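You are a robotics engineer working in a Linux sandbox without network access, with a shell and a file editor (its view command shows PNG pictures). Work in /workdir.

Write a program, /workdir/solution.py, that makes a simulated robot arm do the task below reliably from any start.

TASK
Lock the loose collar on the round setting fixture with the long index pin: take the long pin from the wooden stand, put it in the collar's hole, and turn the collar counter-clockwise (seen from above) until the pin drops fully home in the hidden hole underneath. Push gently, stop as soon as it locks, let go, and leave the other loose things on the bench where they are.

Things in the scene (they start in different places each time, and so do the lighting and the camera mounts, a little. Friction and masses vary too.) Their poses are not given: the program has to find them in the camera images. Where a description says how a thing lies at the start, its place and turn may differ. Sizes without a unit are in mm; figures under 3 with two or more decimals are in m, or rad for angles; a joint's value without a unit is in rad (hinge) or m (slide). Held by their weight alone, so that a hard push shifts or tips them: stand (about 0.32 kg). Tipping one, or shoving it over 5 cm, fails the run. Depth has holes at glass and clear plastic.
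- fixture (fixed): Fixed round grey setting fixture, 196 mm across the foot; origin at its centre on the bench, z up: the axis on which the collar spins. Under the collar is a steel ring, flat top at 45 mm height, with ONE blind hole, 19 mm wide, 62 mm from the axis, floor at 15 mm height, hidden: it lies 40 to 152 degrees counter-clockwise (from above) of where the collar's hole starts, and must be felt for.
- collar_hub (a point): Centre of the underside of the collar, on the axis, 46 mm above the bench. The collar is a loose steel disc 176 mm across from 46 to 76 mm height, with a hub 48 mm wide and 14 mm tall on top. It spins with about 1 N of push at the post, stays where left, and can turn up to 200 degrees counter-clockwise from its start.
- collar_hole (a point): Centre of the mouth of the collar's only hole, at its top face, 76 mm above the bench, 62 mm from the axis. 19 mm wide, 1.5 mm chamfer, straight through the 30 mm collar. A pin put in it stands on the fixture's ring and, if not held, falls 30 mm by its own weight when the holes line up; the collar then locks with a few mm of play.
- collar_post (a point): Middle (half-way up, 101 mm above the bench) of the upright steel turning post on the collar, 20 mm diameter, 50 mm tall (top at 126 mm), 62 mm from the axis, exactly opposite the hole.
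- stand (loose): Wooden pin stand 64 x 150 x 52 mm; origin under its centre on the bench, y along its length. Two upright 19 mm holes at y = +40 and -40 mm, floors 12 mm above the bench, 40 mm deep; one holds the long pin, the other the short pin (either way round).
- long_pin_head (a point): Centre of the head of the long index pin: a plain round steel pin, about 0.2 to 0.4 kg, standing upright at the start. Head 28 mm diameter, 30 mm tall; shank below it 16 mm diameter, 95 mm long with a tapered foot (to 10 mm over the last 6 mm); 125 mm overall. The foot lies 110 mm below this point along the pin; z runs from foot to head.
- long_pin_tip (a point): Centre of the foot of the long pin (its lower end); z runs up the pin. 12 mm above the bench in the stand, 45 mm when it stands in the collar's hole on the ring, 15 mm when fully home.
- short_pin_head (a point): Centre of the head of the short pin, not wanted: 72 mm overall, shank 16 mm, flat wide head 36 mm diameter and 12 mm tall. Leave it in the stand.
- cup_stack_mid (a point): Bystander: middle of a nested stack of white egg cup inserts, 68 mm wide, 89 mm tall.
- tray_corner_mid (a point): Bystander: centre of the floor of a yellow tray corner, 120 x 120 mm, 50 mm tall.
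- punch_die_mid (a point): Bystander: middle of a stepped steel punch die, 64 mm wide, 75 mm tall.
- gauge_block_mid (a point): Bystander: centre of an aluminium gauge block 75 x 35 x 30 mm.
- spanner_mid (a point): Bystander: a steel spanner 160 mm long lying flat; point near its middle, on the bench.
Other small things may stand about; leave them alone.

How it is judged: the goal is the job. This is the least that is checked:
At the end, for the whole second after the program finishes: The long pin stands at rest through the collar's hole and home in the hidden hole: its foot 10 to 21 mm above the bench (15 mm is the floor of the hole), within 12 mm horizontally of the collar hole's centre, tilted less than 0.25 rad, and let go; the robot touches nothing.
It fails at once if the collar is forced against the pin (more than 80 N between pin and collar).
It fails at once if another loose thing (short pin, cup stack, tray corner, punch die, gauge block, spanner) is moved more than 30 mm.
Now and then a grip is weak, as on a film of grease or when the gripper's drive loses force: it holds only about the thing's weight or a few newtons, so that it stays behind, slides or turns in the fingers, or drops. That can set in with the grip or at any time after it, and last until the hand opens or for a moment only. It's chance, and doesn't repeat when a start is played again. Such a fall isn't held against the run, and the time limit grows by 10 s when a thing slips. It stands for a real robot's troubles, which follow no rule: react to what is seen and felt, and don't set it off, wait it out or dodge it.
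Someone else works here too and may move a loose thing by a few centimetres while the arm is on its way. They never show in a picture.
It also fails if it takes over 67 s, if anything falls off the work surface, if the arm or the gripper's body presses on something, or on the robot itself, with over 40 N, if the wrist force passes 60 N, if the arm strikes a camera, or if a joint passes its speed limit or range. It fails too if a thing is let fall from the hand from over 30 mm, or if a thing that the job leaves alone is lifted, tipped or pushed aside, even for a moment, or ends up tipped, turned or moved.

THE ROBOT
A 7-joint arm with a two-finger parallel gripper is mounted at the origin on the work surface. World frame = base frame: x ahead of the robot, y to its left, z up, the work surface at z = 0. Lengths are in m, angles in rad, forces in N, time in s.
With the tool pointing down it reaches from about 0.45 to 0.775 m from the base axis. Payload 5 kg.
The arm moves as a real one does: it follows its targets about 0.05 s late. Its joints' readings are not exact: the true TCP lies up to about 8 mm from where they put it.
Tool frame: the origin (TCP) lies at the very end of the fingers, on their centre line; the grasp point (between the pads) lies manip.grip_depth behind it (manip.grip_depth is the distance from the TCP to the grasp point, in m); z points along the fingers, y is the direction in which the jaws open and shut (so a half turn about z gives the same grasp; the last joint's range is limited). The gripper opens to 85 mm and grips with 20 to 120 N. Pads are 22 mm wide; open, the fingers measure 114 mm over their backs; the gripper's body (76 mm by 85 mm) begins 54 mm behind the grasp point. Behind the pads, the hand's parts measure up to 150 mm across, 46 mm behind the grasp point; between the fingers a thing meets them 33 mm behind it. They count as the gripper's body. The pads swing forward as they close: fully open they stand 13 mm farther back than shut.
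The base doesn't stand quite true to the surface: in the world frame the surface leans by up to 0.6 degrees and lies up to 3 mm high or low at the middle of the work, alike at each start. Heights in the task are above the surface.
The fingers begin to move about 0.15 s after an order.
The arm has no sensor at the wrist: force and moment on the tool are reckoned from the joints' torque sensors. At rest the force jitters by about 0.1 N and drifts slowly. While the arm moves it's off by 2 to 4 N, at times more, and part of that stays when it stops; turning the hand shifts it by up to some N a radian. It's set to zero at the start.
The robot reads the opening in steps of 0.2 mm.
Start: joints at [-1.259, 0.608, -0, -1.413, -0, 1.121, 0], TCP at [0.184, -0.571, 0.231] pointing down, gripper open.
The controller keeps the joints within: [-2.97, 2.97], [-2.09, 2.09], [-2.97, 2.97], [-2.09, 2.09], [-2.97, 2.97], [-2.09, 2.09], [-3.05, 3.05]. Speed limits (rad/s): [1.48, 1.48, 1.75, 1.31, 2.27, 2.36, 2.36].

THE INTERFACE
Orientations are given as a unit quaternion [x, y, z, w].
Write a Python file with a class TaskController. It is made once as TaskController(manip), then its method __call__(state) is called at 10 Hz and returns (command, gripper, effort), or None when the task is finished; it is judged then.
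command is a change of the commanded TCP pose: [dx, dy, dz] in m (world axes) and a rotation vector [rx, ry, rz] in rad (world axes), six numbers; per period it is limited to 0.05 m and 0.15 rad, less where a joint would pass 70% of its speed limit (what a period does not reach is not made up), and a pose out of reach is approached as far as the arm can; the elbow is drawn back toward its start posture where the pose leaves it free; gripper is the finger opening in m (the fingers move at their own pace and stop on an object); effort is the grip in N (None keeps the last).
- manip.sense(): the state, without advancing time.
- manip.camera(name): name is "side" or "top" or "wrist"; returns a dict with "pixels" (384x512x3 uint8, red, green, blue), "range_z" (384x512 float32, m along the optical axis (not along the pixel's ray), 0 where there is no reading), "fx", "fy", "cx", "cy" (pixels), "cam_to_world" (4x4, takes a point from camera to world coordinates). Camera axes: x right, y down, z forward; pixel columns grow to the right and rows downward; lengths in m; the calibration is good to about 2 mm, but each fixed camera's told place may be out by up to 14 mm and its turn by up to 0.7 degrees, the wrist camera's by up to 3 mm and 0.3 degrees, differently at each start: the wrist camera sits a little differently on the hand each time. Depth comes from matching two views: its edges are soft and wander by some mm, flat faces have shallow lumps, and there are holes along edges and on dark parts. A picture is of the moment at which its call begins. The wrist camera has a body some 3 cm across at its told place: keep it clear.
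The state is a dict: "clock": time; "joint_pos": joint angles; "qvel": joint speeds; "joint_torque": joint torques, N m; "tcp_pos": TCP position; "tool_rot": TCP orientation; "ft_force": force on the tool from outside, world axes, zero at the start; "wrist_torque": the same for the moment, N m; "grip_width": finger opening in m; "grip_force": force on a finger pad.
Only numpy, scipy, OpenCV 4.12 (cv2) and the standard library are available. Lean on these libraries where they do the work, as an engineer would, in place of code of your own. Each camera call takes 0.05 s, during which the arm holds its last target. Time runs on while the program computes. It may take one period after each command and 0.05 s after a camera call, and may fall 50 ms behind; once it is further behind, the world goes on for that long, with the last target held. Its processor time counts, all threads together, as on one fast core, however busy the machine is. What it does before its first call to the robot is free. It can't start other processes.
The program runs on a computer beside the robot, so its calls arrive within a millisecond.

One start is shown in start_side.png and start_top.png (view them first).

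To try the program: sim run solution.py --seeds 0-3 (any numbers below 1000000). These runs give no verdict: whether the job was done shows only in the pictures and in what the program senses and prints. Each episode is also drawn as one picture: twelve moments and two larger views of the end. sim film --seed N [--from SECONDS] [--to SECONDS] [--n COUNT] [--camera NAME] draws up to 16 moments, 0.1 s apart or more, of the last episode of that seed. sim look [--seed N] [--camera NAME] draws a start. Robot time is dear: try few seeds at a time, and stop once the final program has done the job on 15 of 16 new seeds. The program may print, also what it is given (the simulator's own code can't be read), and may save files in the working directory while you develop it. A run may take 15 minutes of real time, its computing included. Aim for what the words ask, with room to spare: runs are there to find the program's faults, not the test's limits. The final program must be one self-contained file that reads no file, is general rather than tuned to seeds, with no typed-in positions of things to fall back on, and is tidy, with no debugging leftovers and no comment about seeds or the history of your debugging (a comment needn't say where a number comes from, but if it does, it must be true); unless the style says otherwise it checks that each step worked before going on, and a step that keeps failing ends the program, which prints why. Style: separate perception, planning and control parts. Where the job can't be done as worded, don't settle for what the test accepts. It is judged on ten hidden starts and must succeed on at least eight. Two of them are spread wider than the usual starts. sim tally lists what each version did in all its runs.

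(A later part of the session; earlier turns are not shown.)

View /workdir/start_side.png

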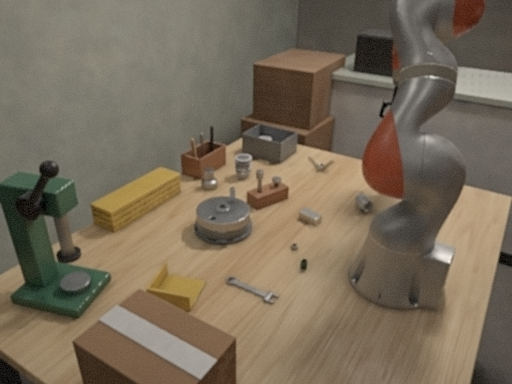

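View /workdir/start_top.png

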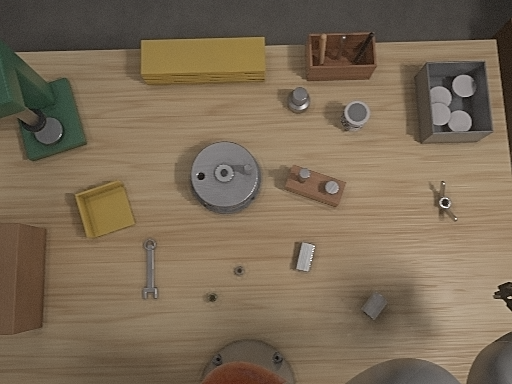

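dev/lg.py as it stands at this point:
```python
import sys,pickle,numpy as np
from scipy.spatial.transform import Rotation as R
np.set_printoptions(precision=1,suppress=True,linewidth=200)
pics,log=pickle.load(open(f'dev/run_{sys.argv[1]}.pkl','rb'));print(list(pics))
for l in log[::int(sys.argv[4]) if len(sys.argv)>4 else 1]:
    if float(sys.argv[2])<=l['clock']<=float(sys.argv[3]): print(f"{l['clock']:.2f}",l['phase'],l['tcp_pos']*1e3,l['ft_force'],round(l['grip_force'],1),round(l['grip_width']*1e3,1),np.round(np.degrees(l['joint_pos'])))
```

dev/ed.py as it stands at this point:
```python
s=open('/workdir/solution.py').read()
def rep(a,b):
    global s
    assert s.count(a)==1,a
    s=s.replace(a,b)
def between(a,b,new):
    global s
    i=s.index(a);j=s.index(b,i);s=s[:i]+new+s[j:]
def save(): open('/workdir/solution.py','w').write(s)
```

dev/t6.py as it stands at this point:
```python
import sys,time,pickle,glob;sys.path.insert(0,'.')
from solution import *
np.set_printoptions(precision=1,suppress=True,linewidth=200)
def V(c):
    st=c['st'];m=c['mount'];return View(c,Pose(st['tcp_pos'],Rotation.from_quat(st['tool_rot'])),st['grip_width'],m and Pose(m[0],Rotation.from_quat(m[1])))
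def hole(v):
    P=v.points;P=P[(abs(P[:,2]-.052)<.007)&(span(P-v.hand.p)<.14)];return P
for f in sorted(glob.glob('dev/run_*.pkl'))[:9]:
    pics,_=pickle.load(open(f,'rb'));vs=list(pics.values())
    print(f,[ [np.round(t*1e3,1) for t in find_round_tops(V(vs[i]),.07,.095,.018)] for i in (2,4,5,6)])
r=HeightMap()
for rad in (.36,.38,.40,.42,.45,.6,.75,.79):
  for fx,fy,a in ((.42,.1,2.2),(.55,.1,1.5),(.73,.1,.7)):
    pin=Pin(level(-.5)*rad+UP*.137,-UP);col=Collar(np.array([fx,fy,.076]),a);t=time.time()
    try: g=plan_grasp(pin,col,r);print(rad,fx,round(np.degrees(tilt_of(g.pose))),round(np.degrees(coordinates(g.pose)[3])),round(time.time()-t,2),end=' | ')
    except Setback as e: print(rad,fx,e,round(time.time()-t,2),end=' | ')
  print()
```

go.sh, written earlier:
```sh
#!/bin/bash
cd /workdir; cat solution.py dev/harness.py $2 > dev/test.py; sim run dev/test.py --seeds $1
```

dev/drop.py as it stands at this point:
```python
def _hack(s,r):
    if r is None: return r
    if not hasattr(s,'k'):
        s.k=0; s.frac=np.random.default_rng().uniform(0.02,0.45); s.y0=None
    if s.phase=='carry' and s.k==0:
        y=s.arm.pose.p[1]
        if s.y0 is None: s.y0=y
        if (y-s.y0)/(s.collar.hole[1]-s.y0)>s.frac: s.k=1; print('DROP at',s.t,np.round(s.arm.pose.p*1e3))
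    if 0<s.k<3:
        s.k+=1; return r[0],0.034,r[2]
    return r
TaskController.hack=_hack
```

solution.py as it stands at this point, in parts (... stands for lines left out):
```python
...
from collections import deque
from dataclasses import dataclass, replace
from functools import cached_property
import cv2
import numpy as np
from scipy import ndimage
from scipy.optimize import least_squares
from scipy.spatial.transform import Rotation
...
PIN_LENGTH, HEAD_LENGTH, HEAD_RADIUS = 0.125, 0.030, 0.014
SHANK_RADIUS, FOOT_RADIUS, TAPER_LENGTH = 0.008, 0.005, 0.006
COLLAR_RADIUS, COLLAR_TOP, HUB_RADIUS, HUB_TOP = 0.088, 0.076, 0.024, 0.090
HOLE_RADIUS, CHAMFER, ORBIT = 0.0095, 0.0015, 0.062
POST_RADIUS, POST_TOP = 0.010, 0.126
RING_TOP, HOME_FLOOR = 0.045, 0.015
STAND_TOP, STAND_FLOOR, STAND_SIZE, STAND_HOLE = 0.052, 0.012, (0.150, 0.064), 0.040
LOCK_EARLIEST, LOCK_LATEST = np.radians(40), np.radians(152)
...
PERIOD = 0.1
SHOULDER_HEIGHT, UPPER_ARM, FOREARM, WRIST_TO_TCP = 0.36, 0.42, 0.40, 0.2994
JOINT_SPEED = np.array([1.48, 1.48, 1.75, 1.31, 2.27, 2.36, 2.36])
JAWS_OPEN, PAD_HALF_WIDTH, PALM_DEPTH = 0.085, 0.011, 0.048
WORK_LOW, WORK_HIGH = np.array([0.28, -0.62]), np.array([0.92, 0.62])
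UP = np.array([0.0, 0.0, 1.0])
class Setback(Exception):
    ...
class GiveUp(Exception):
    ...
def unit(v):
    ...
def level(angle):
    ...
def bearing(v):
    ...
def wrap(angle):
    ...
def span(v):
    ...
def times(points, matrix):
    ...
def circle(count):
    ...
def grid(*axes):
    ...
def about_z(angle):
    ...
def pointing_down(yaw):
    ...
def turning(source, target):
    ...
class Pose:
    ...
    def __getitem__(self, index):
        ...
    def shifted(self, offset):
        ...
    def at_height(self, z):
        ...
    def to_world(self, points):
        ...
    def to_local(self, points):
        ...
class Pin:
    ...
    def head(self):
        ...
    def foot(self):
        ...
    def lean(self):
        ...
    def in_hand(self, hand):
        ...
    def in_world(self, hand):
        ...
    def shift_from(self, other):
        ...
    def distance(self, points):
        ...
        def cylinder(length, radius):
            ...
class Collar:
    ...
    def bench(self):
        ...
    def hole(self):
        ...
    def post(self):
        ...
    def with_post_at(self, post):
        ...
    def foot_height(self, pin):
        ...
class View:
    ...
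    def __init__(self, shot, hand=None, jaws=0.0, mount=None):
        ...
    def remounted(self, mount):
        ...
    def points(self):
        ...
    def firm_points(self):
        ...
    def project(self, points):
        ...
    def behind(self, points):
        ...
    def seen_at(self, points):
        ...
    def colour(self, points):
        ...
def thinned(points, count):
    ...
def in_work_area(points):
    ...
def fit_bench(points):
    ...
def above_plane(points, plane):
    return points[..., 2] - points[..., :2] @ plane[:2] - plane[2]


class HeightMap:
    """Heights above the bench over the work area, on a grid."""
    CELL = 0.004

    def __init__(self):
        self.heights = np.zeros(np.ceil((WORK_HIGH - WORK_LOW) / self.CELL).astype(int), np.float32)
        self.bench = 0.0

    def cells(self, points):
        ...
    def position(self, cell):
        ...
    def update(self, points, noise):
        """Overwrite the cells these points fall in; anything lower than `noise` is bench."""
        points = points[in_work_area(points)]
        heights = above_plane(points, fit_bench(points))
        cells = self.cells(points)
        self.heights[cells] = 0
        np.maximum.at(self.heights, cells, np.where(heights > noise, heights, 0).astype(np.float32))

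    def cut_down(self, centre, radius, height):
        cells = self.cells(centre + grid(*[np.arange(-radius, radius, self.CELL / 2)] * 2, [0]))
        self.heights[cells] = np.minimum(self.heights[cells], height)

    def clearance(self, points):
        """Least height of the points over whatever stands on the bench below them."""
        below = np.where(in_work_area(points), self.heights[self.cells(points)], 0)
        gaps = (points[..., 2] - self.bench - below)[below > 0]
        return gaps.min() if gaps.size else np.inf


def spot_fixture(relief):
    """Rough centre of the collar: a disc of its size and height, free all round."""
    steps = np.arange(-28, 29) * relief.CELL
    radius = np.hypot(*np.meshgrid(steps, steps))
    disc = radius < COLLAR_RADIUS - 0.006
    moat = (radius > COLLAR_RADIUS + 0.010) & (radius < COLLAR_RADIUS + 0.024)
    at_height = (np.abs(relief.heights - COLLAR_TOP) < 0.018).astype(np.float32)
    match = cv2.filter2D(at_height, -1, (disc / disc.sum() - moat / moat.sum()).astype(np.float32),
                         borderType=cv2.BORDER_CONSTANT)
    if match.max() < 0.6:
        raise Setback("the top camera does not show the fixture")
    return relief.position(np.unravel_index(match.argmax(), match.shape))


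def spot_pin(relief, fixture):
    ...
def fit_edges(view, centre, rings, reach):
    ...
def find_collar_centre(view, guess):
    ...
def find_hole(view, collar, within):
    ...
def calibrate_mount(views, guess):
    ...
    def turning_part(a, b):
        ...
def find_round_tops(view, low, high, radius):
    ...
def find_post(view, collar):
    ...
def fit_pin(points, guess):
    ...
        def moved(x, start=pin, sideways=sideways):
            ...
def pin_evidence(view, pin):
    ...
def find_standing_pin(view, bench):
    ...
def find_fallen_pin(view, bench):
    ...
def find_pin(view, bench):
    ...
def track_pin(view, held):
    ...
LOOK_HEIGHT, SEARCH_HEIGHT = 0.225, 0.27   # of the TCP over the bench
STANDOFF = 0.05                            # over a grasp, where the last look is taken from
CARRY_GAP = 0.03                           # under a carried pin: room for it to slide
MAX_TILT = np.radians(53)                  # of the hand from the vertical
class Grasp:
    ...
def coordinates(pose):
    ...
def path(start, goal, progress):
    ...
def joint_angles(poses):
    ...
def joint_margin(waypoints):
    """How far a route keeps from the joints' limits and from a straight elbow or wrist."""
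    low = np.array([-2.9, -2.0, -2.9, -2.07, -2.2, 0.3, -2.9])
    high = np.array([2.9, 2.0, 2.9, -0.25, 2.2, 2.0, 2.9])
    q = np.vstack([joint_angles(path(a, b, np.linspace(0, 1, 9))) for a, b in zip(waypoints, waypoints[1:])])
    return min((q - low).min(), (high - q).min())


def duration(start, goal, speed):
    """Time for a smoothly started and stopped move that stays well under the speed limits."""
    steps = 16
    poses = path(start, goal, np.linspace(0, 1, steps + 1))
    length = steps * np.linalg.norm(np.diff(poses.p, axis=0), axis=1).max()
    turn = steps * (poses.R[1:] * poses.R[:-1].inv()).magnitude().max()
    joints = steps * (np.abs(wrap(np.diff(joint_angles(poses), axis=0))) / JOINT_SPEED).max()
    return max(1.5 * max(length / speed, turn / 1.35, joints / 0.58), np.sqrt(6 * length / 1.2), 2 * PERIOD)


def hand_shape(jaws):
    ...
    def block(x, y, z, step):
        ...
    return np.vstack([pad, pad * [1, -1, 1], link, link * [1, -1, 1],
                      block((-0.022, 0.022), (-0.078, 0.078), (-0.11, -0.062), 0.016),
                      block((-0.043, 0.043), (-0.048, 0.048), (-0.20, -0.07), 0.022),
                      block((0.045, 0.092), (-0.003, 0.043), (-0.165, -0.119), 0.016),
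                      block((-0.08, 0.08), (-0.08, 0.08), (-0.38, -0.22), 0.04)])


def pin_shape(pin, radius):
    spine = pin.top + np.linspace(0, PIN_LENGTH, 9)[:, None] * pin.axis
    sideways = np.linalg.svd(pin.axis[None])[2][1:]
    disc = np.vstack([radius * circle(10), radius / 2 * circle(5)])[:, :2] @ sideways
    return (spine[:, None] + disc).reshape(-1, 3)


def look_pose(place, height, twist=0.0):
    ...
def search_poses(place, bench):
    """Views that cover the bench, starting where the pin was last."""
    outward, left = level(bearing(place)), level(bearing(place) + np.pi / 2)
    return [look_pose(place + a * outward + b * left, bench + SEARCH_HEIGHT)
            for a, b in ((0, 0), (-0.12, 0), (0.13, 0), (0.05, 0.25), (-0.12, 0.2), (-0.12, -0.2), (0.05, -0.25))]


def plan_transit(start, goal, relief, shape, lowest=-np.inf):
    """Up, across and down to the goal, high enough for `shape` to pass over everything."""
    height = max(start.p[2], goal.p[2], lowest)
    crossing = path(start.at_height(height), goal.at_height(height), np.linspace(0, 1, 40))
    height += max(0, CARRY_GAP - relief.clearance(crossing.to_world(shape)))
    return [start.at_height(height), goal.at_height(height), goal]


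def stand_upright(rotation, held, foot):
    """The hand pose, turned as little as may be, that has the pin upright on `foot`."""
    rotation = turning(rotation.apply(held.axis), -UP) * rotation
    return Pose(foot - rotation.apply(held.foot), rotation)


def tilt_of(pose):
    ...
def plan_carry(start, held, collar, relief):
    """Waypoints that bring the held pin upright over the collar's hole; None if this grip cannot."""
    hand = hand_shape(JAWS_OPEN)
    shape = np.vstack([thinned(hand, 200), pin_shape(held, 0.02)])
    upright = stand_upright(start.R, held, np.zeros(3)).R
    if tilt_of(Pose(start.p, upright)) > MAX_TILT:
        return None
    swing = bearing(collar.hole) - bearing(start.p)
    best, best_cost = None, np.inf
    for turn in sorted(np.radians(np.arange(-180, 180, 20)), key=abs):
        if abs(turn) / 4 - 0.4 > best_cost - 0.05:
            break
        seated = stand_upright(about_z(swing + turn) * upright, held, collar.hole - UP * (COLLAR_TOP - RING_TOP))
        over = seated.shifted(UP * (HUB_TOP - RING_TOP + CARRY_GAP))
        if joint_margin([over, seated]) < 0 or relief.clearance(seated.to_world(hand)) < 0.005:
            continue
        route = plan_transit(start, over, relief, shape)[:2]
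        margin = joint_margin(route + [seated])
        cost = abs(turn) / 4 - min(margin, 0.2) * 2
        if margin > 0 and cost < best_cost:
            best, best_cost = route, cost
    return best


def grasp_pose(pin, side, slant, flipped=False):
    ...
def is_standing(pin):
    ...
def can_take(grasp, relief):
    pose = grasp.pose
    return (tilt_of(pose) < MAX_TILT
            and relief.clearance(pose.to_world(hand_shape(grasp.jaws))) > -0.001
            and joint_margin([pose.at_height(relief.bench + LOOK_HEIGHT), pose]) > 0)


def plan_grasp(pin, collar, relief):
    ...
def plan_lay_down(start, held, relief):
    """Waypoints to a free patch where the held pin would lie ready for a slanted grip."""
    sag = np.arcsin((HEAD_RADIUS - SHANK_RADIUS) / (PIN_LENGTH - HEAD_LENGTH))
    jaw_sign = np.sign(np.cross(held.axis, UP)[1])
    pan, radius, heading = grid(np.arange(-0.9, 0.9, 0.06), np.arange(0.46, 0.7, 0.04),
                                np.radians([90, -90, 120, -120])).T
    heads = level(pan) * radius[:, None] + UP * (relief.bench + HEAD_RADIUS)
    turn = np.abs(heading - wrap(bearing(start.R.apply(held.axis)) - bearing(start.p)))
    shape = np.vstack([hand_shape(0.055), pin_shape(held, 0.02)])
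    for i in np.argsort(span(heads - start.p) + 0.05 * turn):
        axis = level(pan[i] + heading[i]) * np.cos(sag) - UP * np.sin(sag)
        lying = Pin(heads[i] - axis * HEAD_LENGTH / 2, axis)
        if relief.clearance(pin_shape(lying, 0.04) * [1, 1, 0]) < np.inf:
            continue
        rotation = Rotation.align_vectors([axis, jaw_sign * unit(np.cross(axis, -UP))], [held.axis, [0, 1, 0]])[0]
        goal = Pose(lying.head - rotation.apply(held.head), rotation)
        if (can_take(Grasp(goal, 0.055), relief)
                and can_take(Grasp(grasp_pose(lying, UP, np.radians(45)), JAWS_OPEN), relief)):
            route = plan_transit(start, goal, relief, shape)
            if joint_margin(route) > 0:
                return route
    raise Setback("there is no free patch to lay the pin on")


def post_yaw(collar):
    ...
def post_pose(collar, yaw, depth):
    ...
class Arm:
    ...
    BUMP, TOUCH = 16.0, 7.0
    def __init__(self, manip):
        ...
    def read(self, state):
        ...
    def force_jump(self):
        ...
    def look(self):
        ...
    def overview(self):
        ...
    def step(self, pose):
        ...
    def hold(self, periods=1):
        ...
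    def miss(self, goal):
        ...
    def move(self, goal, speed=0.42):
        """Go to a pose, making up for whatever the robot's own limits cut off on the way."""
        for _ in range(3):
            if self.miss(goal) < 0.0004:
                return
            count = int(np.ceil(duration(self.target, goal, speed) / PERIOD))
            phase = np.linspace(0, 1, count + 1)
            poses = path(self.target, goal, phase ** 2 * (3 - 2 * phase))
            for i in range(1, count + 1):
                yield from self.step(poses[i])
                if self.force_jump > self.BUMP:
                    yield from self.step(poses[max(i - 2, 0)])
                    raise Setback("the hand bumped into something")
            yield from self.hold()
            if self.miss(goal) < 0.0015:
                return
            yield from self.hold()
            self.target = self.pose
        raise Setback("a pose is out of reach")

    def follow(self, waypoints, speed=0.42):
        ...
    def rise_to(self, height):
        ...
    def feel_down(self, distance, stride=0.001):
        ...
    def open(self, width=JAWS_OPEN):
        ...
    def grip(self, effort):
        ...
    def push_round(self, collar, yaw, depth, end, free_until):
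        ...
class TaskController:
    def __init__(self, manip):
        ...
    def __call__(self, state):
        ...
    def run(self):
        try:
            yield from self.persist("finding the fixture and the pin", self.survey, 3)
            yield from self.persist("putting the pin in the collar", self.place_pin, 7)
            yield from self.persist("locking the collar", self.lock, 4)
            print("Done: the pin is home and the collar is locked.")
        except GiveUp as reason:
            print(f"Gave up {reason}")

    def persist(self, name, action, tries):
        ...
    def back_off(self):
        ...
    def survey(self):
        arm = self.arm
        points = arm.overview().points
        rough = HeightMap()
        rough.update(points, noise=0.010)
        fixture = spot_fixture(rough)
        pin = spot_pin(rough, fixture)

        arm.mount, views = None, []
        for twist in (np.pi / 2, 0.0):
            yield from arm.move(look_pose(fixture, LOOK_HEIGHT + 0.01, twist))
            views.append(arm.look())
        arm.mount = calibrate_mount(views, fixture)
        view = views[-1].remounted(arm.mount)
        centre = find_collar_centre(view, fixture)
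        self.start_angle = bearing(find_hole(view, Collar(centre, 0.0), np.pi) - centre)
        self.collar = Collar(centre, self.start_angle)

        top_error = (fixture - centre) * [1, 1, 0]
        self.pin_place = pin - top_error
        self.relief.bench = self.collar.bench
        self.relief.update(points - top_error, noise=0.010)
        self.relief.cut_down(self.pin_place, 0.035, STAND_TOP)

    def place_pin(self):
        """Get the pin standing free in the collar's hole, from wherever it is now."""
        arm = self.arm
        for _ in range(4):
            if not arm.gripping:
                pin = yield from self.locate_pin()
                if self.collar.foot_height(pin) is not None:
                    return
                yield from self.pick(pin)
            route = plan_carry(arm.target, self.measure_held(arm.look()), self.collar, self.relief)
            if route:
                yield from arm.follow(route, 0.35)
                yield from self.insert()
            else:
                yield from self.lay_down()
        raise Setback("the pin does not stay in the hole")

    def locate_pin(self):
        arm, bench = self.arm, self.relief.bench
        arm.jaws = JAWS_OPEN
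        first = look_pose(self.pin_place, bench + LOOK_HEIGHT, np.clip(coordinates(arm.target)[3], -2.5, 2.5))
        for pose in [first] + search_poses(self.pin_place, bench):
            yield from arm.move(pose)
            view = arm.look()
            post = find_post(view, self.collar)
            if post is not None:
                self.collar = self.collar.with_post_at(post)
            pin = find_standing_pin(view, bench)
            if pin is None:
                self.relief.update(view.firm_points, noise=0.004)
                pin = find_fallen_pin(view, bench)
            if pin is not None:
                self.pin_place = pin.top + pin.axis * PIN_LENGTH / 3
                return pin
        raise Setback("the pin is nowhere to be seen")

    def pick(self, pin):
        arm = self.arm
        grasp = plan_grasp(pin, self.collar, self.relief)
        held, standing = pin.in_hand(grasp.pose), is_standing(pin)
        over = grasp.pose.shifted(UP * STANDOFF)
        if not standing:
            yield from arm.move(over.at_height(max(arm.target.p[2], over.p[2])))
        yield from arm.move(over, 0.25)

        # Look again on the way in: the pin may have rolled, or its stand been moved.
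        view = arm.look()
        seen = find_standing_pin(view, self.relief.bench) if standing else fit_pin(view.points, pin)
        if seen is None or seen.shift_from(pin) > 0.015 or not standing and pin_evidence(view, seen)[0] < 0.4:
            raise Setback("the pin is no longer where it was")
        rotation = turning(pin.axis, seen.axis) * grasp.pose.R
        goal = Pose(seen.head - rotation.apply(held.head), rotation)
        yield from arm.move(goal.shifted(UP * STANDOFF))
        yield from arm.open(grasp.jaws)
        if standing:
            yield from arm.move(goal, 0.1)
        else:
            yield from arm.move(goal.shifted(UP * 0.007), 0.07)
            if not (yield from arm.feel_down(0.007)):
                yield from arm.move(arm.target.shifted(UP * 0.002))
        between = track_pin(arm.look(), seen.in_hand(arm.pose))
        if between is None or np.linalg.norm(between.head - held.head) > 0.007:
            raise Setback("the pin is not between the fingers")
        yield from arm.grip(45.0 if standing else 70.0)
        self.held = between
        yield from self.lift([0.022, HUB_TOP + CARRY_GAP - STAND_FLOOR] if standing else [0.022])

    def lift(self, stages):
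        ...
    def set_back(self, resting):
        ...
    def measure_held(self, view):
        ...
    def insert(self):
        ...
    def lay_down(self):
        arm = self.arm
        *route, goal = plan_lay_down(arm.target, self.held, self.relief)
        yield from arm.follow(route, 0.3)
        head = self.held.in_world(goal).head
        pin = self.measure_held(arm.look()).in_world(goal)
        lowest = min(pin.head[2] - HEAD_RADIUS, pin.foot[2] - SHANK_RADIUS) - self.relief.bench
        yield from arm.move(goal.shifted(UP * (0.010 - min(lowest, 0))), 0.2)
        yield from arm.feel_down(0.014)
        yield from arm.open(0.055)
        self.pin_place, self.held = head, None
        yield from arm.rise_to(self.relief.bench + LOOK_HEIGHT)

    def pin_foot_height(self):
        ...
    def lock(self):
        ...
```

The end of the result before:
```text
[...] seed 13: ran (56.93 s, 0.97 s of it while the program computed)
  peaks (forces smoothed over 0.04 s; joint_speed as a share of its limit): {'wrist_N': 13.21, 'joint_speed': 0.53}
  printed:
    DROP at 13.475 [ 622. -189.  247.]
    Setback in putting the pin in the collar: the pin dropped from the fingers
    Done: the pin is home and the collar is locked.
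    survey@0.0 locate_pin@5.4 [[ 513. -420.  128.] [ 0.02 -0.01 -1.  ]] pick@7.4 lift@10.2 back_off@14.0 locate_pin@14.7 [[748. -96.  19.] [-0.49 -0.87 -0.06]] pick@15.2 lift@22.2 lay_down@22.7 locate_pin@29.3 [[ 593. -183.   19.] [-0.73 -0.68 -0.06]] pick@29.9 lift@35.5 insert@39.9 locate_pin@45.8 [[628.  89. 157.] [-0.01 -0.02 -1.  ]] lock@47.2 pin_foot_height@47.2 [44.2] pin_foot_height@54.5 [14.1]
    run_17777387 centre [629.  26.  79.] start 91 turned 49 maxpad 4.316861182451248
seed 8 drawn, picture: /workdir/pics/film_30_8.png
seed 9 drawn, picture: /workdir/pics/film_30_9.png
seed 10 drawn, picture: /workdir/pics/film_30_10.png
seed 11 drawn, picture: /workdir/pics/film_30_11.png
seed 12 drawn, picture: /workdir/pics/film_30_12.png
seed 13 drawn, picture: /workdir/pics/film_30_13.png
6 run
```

```bash
cd /workdir; cat > dev/pk.py <<'E'
import sys,pickle,numpy as np
np.set_printoptions(precision=1,suppress=True,linewidth=200)
for n in sys.argv[1:]:
    pics,log=pickle.load(open(f'dev/run_{n}.pkl','rb'));F=np.array([l['ft_force'] for l in log]);print(n,list(pics))
    for i in range(6,len(log)):
        d=F[i]-np.median(F[i-6:i],0)
        if np.linalg.norm(d)>6.5:
            for l in log[i-1:i+1]:print(f"  {l['clock']:.2f}",l['phase'],l['tcp_pos']*1e3,l['ft_force'],round(l['grip_force'],1),round(l['grip_width']*1e3,1))
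E
python3 dev/pk.py 17674869 17676801 17777387; python3 dev/lg.py 17660780 27.5 37 4
cat > dev/t7.py <<'E'
import sys,time,pickle,glob;sys.path.insert(0,'.')
from solution import *
np.set_printoptions(precision=1,suppress=True,linewidth=200)
out=[]
for n,col,pins in (('17676801',Collar(np.array([.618,.086,.076]),1.4),[([684,-111,15],[-.3,-.95,-.05]),([571,-104,15],[-.18,-.98,-.05])]),('17763045',Collar(np.array([.539,.193,.077]),1.5),[([612,59,16],[-.26,-.97,-.05])]),('17777387',Collar(np.array([.629,.026,.079]),1.5),[([748,-96,19],[-.49,-.87,-.06])])):
    pics,log=pickle.load(open(f'dev/run_{n}.pkl','rb'));r=HeightMap();r.bench=col.bench;r.heights=log[0]['relief']
    out.append(cv2.resize(cv2.applyColorMap(np.clip(r.heights/.15*255,0,255).astype(np.uint8),cv2.COLORMAP_TURBO)[::-1,::-1],None,fx=3,fy=3,interpolation=0))
    for h,a in pins:
      a=unit(np.array(a));pin=Pin(np.array(h)/1e3-a*.015,a)
      for sl in (45,50):
        j=.042;g=grasp_pose(pin,UP,min(np.radians(sl),pin.lean));P=g.to_world(hand_shape(j));b=r.heights[r.cells(P)];gap=np.where(b>0,P[:,2]-r.bench-b,9);k=gap.argmin()
        print(n,sl,gap[k]*1e3,hand_shape(j)[k]*1e3,b[k],joint_margin([g.at_height(.225),g]),np.degrees(joint_angles(path(g,g,[0]))),plan_carry(g,pin.in_hand(g),col,r) is not None)
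cv2.imwrite('dev/a.png',np.vstack(out))
E
python3 dev/t7.py
```

View /workdir/dev/a.png

```text
17674869 ['3.5_0', '5.5_1', '7.3_2', '8.0_3', '9.3_4', '10.1_5', '10.7_6', '11.2_7', '13.0_8', '13.7_9', '15.0_10', '15.7_11', '16.3_12', '17.1_13', '17.1_14', '19.9_15', '24.7_16', '27.3_17', '27.8_18', '28.4_19', '28.4_20', '32.8_21', '37.3_22', '39.8_23', '42.3_24', '42.9_25', '43.4_26', '43.4_27', '46.7_28', '47.5_29', '48.0_30', '51.1_31', '53.6_32', '54.0_33', '55.0_34', '68.9_35']
  34.89 lay_down [ 506.  -190.4    4.9] [-0.4  1.1 -0.4] 69.1 25.7
  34.99 lay_down [ 506.1 -190.3    4.2] [-3.7  5.  22. ] 71.5 25.7
  66.37 pin_foot_height [673.3  44.7 102.5] [ 1.7 -3.5 -1. ] 1.1 29.0
  66.47 pin_foot_height [672.8  45.4 102.5] [  5.6 -13.4  -2.2] 6.0 29.0
17676801 ['3.7_0', '5.6_1', '7.8_2', '8.6_3', '9.8_4', '10.7_5', '11.3_6', '12.2_7', '12.2_8', '15.0_9', '18.9_10', '21.5_11', '22.0_12', '22.5_13', '22.5_14', '24.6_15', '28.8_16', '30.6_17', '33.2_18', '33.7_19', '34.4_20', '34.4_21', '35.9_22', '40.1_23', '42.6_24', '45.2_25', '45.7_26', '46.3_27', '46.3_28', '49.6_29', '50.4_30', '50.8_31', '53.9_32', '56.4_33', '56.8_34', '57.8_35', '65.7_36']
  26.32 lay_down [ 570.9 -108.1    9. ] [-1.6 -0.  -0.4] 69.6 25.7
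  26.43 lay_down [ 570.9 -108.1    8.2] [-2.7  3.2 13.2] 71.2 25.7
  37.75 lay_down [492.7 -89.9   4.1] [-0.9  0.7 -0.6] 69.0 25.7
  37.85 lay_down [492.8 -89.8   3.4] [-5.7  3.3 27.3] 71.8 25.7
  63.29 pin_foot_height [664.9  43.7 101.7] [-0.2 -0.9  0.7] 0.7 29.0
  63.39 pin_foot_height [665.5  44.6 101.7] [-6.8 -5.3  4.7] 4.0 29.0
17777387 ['3.5_0', '5.4_1', '7.4_2', '8.2_3', '9.4_4', '10.2_5', '10.7_6', '11.6_7', '11.6_8', '15.2_9', '19.1_10', '21.6_11', '22.2_12', '22.7_13', '22.7_14', '25.3_15', '29.9_16', '32.4_17', '34.9_18', '35.5_19', '36.1_20', '36.1_21', '39.9_22', '40.8_23', '41.3_24', '44.3_25', '47.2_26', '47.5_27', '48.5_28', '55.5_29']
  27.27 lay_down [ 594.6 -181.    11.1] [ 2.6  1.1 -2.1] 69.9 25.5
  27.37 lay_down [ 594.8 -180.9   10.3] [-0.9  3.6 14.3] 71.6 25.5
  53.11 pin_foot_height [678.5 -13.4 105.2] [-0.2 -1.   0.7] 0.4 29.0
  53.21 pin_foot_height [679.  -12.5 105.2] [-6.3 -6.8  4.2] 4.3 29.0
['3.5_0', '5.5_1', '7.2_2', '8.0_3', '9.2_4', '10.0_5', '10.7_6', '11.6_7', '11.6_8', '14.8_9', '17.6_10', '20.1_11', '20.6_12', '21.2_13', '21.2_14', '23.8_15', '27.9_16', '33.6_17', '36.1_18', '36.7_19', '37.3_20', '37.3_21', '40.7_22', '41.5_23', '41.9_24', '45.0_25', '47.7_26', '48.0_27', '49.0_28', '60.3_29']
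27.52 lay_down [ 630.9 -195.2  224.2] [7.2 5.3 0.2] 0.0 55.0 [-19.  43.   3. -68.  -2.  69. -88.]
27.93 locate_pin [ 630.5 -195.2  225.3] [6.2 5.1 0.2] 0.0 74.8 [-19.  43.   3. -68.  -2.  69. -89.]
28.67 pick [ 630.4 -195.5  225.2] [ 6.5  5.7 -0.5] 0.0 85.1 [-17.  43.   1. -68.  -2.  69. -85.]
29.07 pick [ 630.3 -196.   225.2] [ 6.4  4.1 -0.3] 0.0 85.1 [-14.  43.  -3. -68.  -2.  69. -72.]
29.47 pick [ 630.1 -196.8  225.2] [ 6.6  3.5 -0.3] 0.0 85.1 [ -9.  44.  -8. -68.  -2.  69. -52.]
29.87 pick [ 629.8 -197.8  225.2] [4.6 1.6 0.2] 0.0 85.1 [ -3.  45. -15. -68.  -3.  69. -27.]
30.27 pick [ 629.5 -198.9  225.2] [4.8 1.3 0.3] 0.0 85.1 [  3.  46. -21. -67.  -4.  70.   0.]
30.67 pick [ 629.1 -200.   225.2] [3.3 0.8 1.3] 0.0 85.1 [  8.  49. -28. -67.  -5.  71.  28.]
31.07 pick [ 628.8 -201.1  225.2] [2.2 1.4 1.5] 0.0 85.1 [ 13.  52. -33. -66.  -6.  71.  54.]
31.47 pick [ 628.6 -202.   225.2] [-0.   2.7  1.3] 0.0 85.1 [ 16.  54. -36. -65.  -7.  72.  76.]
31.87 pick [ 628.4 -202.7  225.2] [-1.2  3.1  1.1] 0.0 85.1 [ 17.  56. -38. -65.  -9.  73.  93.]
32.27 pick [ 628.3 -203.   225.2] [-0.   4.5  1.2] 0.0 85.1 [ 18.  56. -38. -65. -11.  74. 103.]
32.67 pick [ 628.4 -203.1  213.9] [-1.4  4.4  1. ] 0.0 85.1 [ 17.  57. -35. -65. -13.  73. 105.]
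33.07 pick [ 628.4 -203.1  130.2] [-0.9  5.   0.9] 0.0 85.1 [ 15.  62. -32. -66. -14.  67. 110.]
33.47 pick [ 628.  -203.    64.5] [0.  4.7 0.1] 0.0 85.1 [ 14.  68. -29. -65. -14.  64. 114.]
33.92 pick [ 629.3 -202.9   65.4] [-0.2  3.9  1.3] 0.0 85.1 [ 13.  68. -28. -65. -16.  64. 115.]
34.32 pick [ 629.2 -202.9   65.3] [-0.2  3.7  1.4] 0.0 55.2 [ 13.  67. -27. -65. -17.  64. 116.]
34.72 pick [ 629.3 -202.9   52.7] [-0.6  4.1  1.2] 0.0 55.0 [ 12.  68. -25. -65. -18.  64. 117.]
35.12 pick [ 629.2 -202.9   28.8] [-0.3  4.8  1.1] 0.0 55.0 [ 11.  70. -24. -64. -19.  63. 118.]
35.52 pick [ 629.3 -202.9   21.8] [-0.8  3.6  1.9] 0.0 55.0 [ 11.  71. -23. -63. -20.  63. 119.]
35.92 pick [ 629.2 -202.9   17.7] [-0.3  4.9  1.3] 0.0 55.0 [ 11.  71. -23. -63. -20.  62. 119.]
36.42 pick [ 629.2 -202.9   15.3] [-0.7  4.9  0.6] 0.0 49.1 [ 10.  71. -22. -63. -21.  62. 120.]
36.93 lift [ 629.1 -202.8   17.1] [-0.9  4.  -1.5] 70.3 25.5 [ 10.  71. -22. -63. -21.  63. 120.]
17676801 45 -14.377966036664642 [ 11. -37.   0.] 0.03363499 0.40237700774577 [[  5.7  77.5   0.  -45.4 -38.8  79.6 128.3]] True
17676801 50 -15.856203143126006 [ 11. -37.   0.] 0.03363499 0.45140174830210755 [[  4.3  74.7   0.  -48.9 -35.4  75.3 126.9]] True
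17676801 45 -27.04119225003937 [ -43.    -9.6 -156.7] 0.12626916 0.45575767706031467 [[  8.1  62.5   0.  -80.7 -46.   62.2 140. ]] True
17676801 50 -16.18742271855994 [ -43.    -9.6 -156.7] 0.12628248 0.5091541462807849 [[  6.4  60.2   0.  -82.6 -43.   58.  137. ]] True
17763045 45 -45.48459880014421 [-20.  56. -45.] 0.07730772 0.3695588462420756 [[ 20.4  71.8   0.  -58.  -33.8  79.9 140.5]] True
17763045 50 -42.375080256182144 [-20.  56. -45.] 0.07730772 0.4347115362997205 [[ 19.1  68.9   0.  -61.8 -31.2  74.8 139.4]] True
17777387 45 -33.29216817936997 [-22.  78. -62.] 0.07788588 -0.25 [[  4.8  98.1   0.   -0.  -34.7 105.3 121.9]] False
17777387 50 -28.54867992880561 [-22.  78. -62.] 0.07729588 -0.25 [[  3.7  97.1   0.   -0.  -30.8 102.9 121.5]] False
```

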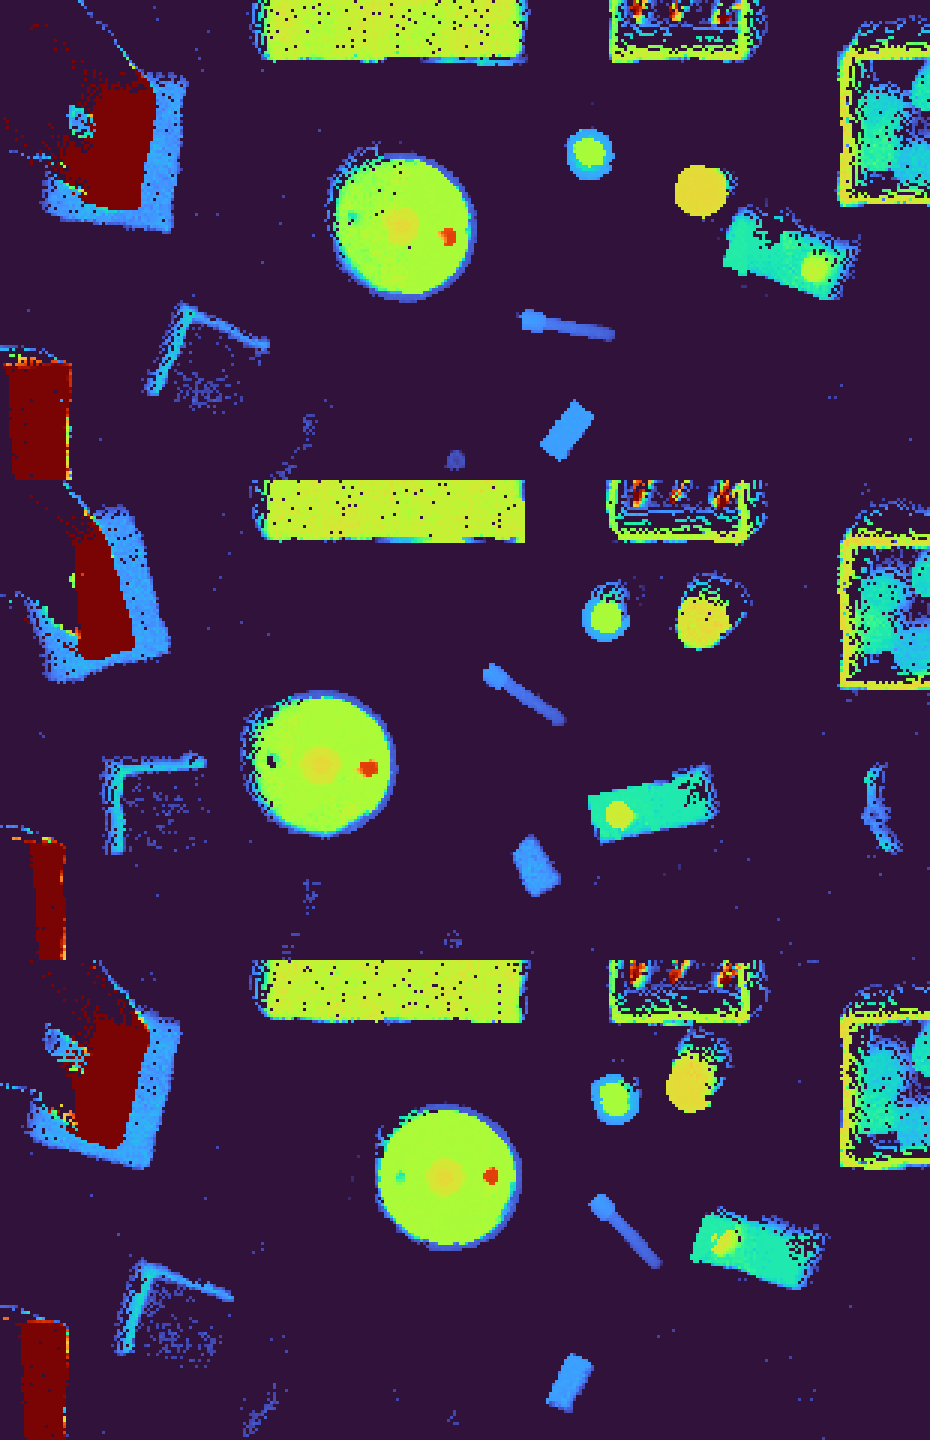

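```bash
cd /workdir; python3 - <<'E'
import sys;sys.path.insert(0,'dev')
from ed import *
rep('''        self.bench = 0.0
''','''        self.padded = self.heights.copy()  # with everything grown by PADDING all round
        self.bench = 0.0
''')
rep("    CELL = 0.004\n","    CELL, PADDING = 0.004, 0.012\n")
rep('''heights, 0).astype(np.float32))
''','''heights, 0).astype(np.float32))
        self.padded = ndimage.maximum_filter(self.heights, 2 * round(self.PADDING / self.CELL) + 1)
''')
between('''    def cut_down(''','''def spot_fixture''','''    def clearance(self, points, padded=True):
        """Least height of the points over whatever stands on the bench below them."""
        heights = self.padded if padded else self.heights
        below = np.where(in_work_area(points), heights[self.cells(points)], 0)
        gaps = (points[..., 2] - self.bench - below)[below > 0]
        return gaps.min() if gaps.size else np.inf


''')
rep('''        self.relief.update(points - top_error, noise=0.010)
        self.relief.cut_down(self.pin_place, 0.035, STAND_TOP)
''','''        of_pin = (span(points - pin) < 0.035) & (points[:, 2] > STAND_TOP + 0.02)
        self.relief.update(points[~of_pin] - top_error, noise=0.010)
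''')
between('''def duration(''','''def pin_shape''','''def trajectory(start, goal, speed):
    """A pose for each period of a move that ramps up and down and stays under the speed limits."""
    steps, acceleration, longest_ramp = 16, 1.0, 0.45
    poses = path(start, goal, np.linspace(0, 1, steps + 1))
    length = steps * np.linalg.norm(np.diff(poses.p, axis=0), axis=1).max()
    turn = steps * (poses.R[1:] * poses.R[:-1].inv()).magnitude().max()
    joints = steps * (np.abs(wrap(np.diff(joint_angles(poses), axis=0))) / JOINT_SPEED).max()
    cruise = max(length / speed, turn / 1.35, joints / 0.55)
    count = int(np.ceil(max(cruise + min(cruise, longest_ramp), 2 * np.sqrt(length / acceleration),
                            2 * PERIOD) / PERIOD))
    times_ = (np.arange(count) + 0.5) * PERIOD
    pace = np.minimum(np.minimum(times_, times_[::-1]), count * PERIOD - cruise)
    return path(start, goal, np.r_[0, np.cumsum(pace)] / pace.sum())


def block(x, y, z, step):
    return grid(*(np.linspace(a, b, int(np.ceil((b - a) / step)) + 1) for a, b in (x, y, z)))


def finger_shape(jaws):
    """Closely spaced points that fill the fingers, in the hand's frame."""
    pad = block((-PAD_HALF_WIDTH, PAD_HALF_WIDTH), (jaws / 2 - 0.001, jaws / 2 + 0.016), (-0.04, 0), 0.008)
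    link = block((-0.02, 0.02), (jaws / 2, jaws / 2 + 0.035), (-0.065, -0.045), 0.010)
    return np.vstack([pad, pad * [1, -1, 1], link, link * [1, -1, 1]])


# Widely spaced points that fill the knuckles, gripper body, camera and wrist, for the padded height map.
BODY_SHAPE = np.vstack([block((-0.02, 0.02), (-0.075, 0.075), (-0.11, -0.064), 0.022),
                        block((-0.038, 0.038), (-0.043, 0.043), (-0.22, -0.072), 0.026),
                        block((0.052, 0.086), (0.003, 0.037), (-0.159, -0.125), 0.02),
                        block((-0.07, 0.07), (-0.07, 0.07), (-0.38, -0.22), 0.03)])


def hand_clearance(pose, jaws, relief):
    return min(relief.clearance(pose.to_world(finger_shape(jaws)), padded=False),
               relief.clearance(pose.to_world(BODY_SHAPE)))


''')
s_=None
rep("    times_ = (np.arange(count) + 0.5) * PERIOD\n    pace = np.minimum(np.minimum(times_, times_[::-1])","    clock = (np.arange(count) + 0.5) * PERIOD\n    pace = np.minimum(np.minimum(clock, clock[::-1])")
between('''def plan_transit(''','''def stand_upright''','''def plan_transit(start, goal, held, relief):
    """Up, across and down to the goal, high enough for hand and pin to pass over everything."""
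    shape = np.vstack([thinned(finger_shape(2 * HEAD_RADIUS), 60), BODY_SHAPE, pin_shape(held, HEAD_RADIUS)])
    height = max(start.p[2], goal.p[2])
    crossing = path(start.at_height(height), goal.at_height(height), np.linspace(0, 1, 40))
    height += max(0, CARRY_GAP - relief.clearance(crossing.to_world(shape)))
    return [start.at_height(height), goal.at_height(height), goal]


''')
rep('''    hand = hand_shape(JAWS_OPEN)
    shape = np.vstack([thinned(hand, 200), pin_shape(held, 0.02)])
''','')
rep('''        if abs(turn) / 4 - 0.4 > best_cost - 0.05:
            break
''','''        if abs(turn) / 4 >= best_cost:
            break
''')
rep("relief.clearance(seated.to_world(hand)) < 0.005","hand_clearance(seated, JAWS_OPEN, relief) < 0.005")
rep("plan_transit(start, over, relief, shape)","plan_transit(start, over, held, relief)")
rep("cost = abs(turn) / 4 - min(margin, 0.2) * 2","cost = abs(turn) / 4 + 2 * max(0.2 - margin, 0)")
rep("and relief.clearance(pose.to_world(hand_shape(grasp.jaws))) > -0.001","and hand_clearance(pose, grasp.jaws, relief) > -0.001")
rep('''    shape = np.vstack([hand_shape(0.055), pin_shape(held, 0.02)])
''','')
rep("pin_shape(lying, 0.04) * [1, 1, 0]","pin_shape(lying, 0.03) * [1, 1, 0]")
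rep('''        if (can_take(Grasp(goal, 0.055), relief)
                and can_take(Grasp(grasp_pose(lying, UP, np.radians(45)), JAWS_OPEN), relief)):
            route = plan_transit(start, goal, relief, shape)
''','''        regrips = [grasp_pose(lying, UP, np.radians(45)).shifted(roll) for roll in 0.012 * circle(4)]
        if all(can_take(Grasp(pose, 0.055), relief) for pose in [goal] + regrips):
            route = plan_transit(start, goal, held, relief)
''')
rep('''            count = int(np.ceil(duration(self.target, goal, speed) / PERIOD))
            phase = np.linspace(0, 1, count + 1)
            poses = path(self.target, goal, phase ** 2 * (3 - 2 * phase))
            for i in range(1, count + 1):
''','''            poses = trajectory(self.target, goal, speed)
            for i in range(1, len(poses.p)):
''')
between('''        head = self.held.in_world(goal).head
''','''        yield from arm.open(0.055)''','''        view = arm.look()
        pin, bench = self.measure_held(view).in_world(goal), fit_bench(view.points)
        gap = min(above_plane(pin.head, bench) - HEAD_RADIUS, above_plane(pin.foot, bench) - SHANK_RADIUS)
        yield from arm.move(goal.shifted(UP * (0.007 - gap)), 0.15)
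        yield from arm.feel_down(0.004)
''')
rep("self.pin_place, self.held = head, None","self.pin_place, self.held = pin.head, None")
rep("yield from arm.follow(route, 0.35)","yield from arm.follow(route, 0.3)")
rep("self.place_pin, 7)","self.place_pin, 8)")
save()
E
grep -n "hand_shape\|duration" solution.py; OMP_NUM_THREADS=1 python3 dev/t6.py | tail -8; sed -i 's/uniform(0.02,0.45)/uniform(0.0,0.6)/' dev/drop.py; dev/go.sh 11,14-16 dev/drop.py
```

```text
0.36 0.42 12 0 0.08 | 0.36 0.55 12 0 0.08 | 0.36 0.73 12 0 0.1 | 
0.38 0.42 12 0 0.04 | 0.38 0.55 12 0 0.05 | 0.38 0.73 12 0 0.06 | 
0.4 0.42 12 0 0.03 | 0.4 0.55 12 0 0.03 | 0.4 0.73 12 0 0.04 | 
0.42 0.42 12 0 0.15 | 0.42 0.55 0 0 0.05 | 0.42 0.73 0 0 0.03 | 
0.45 0.42 12 0 0.12 | 0.45 0.55 0 0 0.02 | 0.45 0.73 0 0 0.04 | 
0.6 0.42 12 0 0.14 | 0.6 0.55 0 0 0.02 | 0.6 0.73 0 0 0.03 | 
0.75 0.42 12 45 0.14 | 0.75 0.55 0 0 0.02 | 0.75 0.73 0 0 0.03 | 
0.79 0.42 12 90 0.2 | 0.79 0.55 0 0 0.03 | 0.79 0.73 0 0 0.03 | 
seed 11: ran (59.02 s, 1.27 s of it while the program computed)
  peaks (forces smoothed over 0.04 s; joint_speed as a share of its limit): {'wrist_N': 7.14, 'joint_speed': 0.53}
  printed:
    DROP at 13.3 [ 664. -103.  218.]
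    Setback in putting the pin in the collar: the pin dropped from the fingers
    Done: the pin is home and the collar is locked.
    survey@0.0 locate_pin@5.0 [[ 581. -389.  125.] [ 0.01 -0.03 -1.  ]] pick@7.1 lift@10.2 back_off@13.8 locate_pin@14.8 [[807. -97.  17.] [-1.   -0.02 -0.07]] pick@15.1 lift@21.0 lay_down@21.5 locate_pin@27.9 [[ 564. -137.   15.] [-0.69 -0.72 -0.06]] pick@28.7 lift@36.9 insert@41.0 locate_pin@46.7 [[627. 148. 154.] [ 0.   -0.01 -1.  ]] lock@48.2 pin_foot_height@48.2 [44.5] pin_foot_height@56.6 [14.3]
    run_17990366 centre [618.  87.  76.] start 79 turned 58 maxpad 2.408277466893196
seed 14: ran (70.92 s, 1.37 s of it while the program computed)
  peaks (forces smoothed over 0.04 s; joint_speed as a share of its limit): {'wrist_N': 10.02, 'joint_speed': 0.53}
  printed:
    DROP at 13.4417 [ 551. -209.  215.]
    Setback in putting the pin in the collar: the pin dropped from the fingers
    Setback in putting the pin in the collar: the pin dropped from the fingers
    Done: the pin is home and the collar is locked.
    survey@0.0 locate_pin@5.1 [[ 389. -380.  125.] [ 0.   -0.03 -1.  ]] pick@7.4 lift@10.3 back_off@13.9 locate_pin@15.0 [[648. -33.  16.] [-0.47 -0.88 -0.06]] pick@15.3 lift@22.3 lay_down@22.7 locate_pin@27.6 [[ 593. -183.   17.] [-0.74 -0.68 -0.06]] pick@28.4 lift@34.2 back_off@34.6 locate_pin@36.7 [[ 587. -176.   17.] [-0.72 -0.69 -0.06]] pick@38.0 lift@43.7 insert@47.7 locate_pin@53.2 [[634. 177. 156.] [ 0.01 -0.   -1.  ]] lock@54.8 pin_foot_height@54.8 [44.4] pin_foot_height@68.3 [14.8]
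    run_18017444 centre [658. 118.  77.] start 113 turned 121 maxpad 5.222563147544861
seed 15: ran (46.1 s, 1.3 s of it while the program computed)
  peaks (forces smoothed over 0.04 s; joint_speed as a share of its limit): {'wrist_N': 7.34, 'joint_speed': 0.55}
  printed:
    DROP at 13.05 [ 635. -218.  215.]
    Setback in putting the pin in the collar: the pin dropped from the fingers
    Done: the pin is home and the collar is locked.
    survey@0.0 locate_pin@5.3 [[ 582. -354.  127.] [ 0.02 -0.   -1.  ]] pick@7.7 lift@10.6 back_off@13.6 locate_pin@14.7 [[678. -12.  17.] [-0.19 -0.98 -0.05]] pick@14.9 lift@22.0 insert@25.7 locate_pin@31.3 [[583. 251. 156.] [ 0.01 -0.01 -1.  ]] lock@32.6 pin_foot_height@32.6 [44.7] pin_foot_height@43.6 [14.4]
    run_17973846 centre [558. 193.  77.] start 66 turned 89 maxpad 2.990257814526558
seed 16: ran (48.67 s, 0.97 s of it while the program computed)
  peaks (forces smoothed over 0.04 s; joint_speed as a share of its limit): {'wrist_N': 6.54, 'joint_speed': 0.56}
  printed:
    DROP at 12.1833 [603. -97. 251.]
    Setback in putting the pin in the collar: the pin dropped from the fingers
    Done: the pin is home and the collar is locked.
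    survey@0.0 locate_pin@4.9 [[ 542. -233.  125.] [ 0.03 -0.   -1.  ]] pick@6.3 lift@9.3 back_off@12.7 locate_pin@13.4 [[663.  97.  92.] [-0.04 -1.   -0.06]] pick@13.9 lift@20.6 insert@24.1 locate_pin@29.6 [[628.  81. 157.] [ 0.01 -0.03 -1.  ]] lock@30.9 pin_foot_height@30.9 [44.9] pin_foot_height@46.1 [15.2]
    run_17980431 centre [609.  22.  78.] start 71 turned 146 maxpad 2.9197172820568085
seed 11 drawn, picture: /workdir/pics/film_34_11.png
seed 14 drawn, picture: /workdir/pics/film_34_14.png
seed 15 drawn, picture: /workdir/pics/film_34_15.png
seed 16 drawn, picture: /workdir/pics/film_34_16.png
4 run
```

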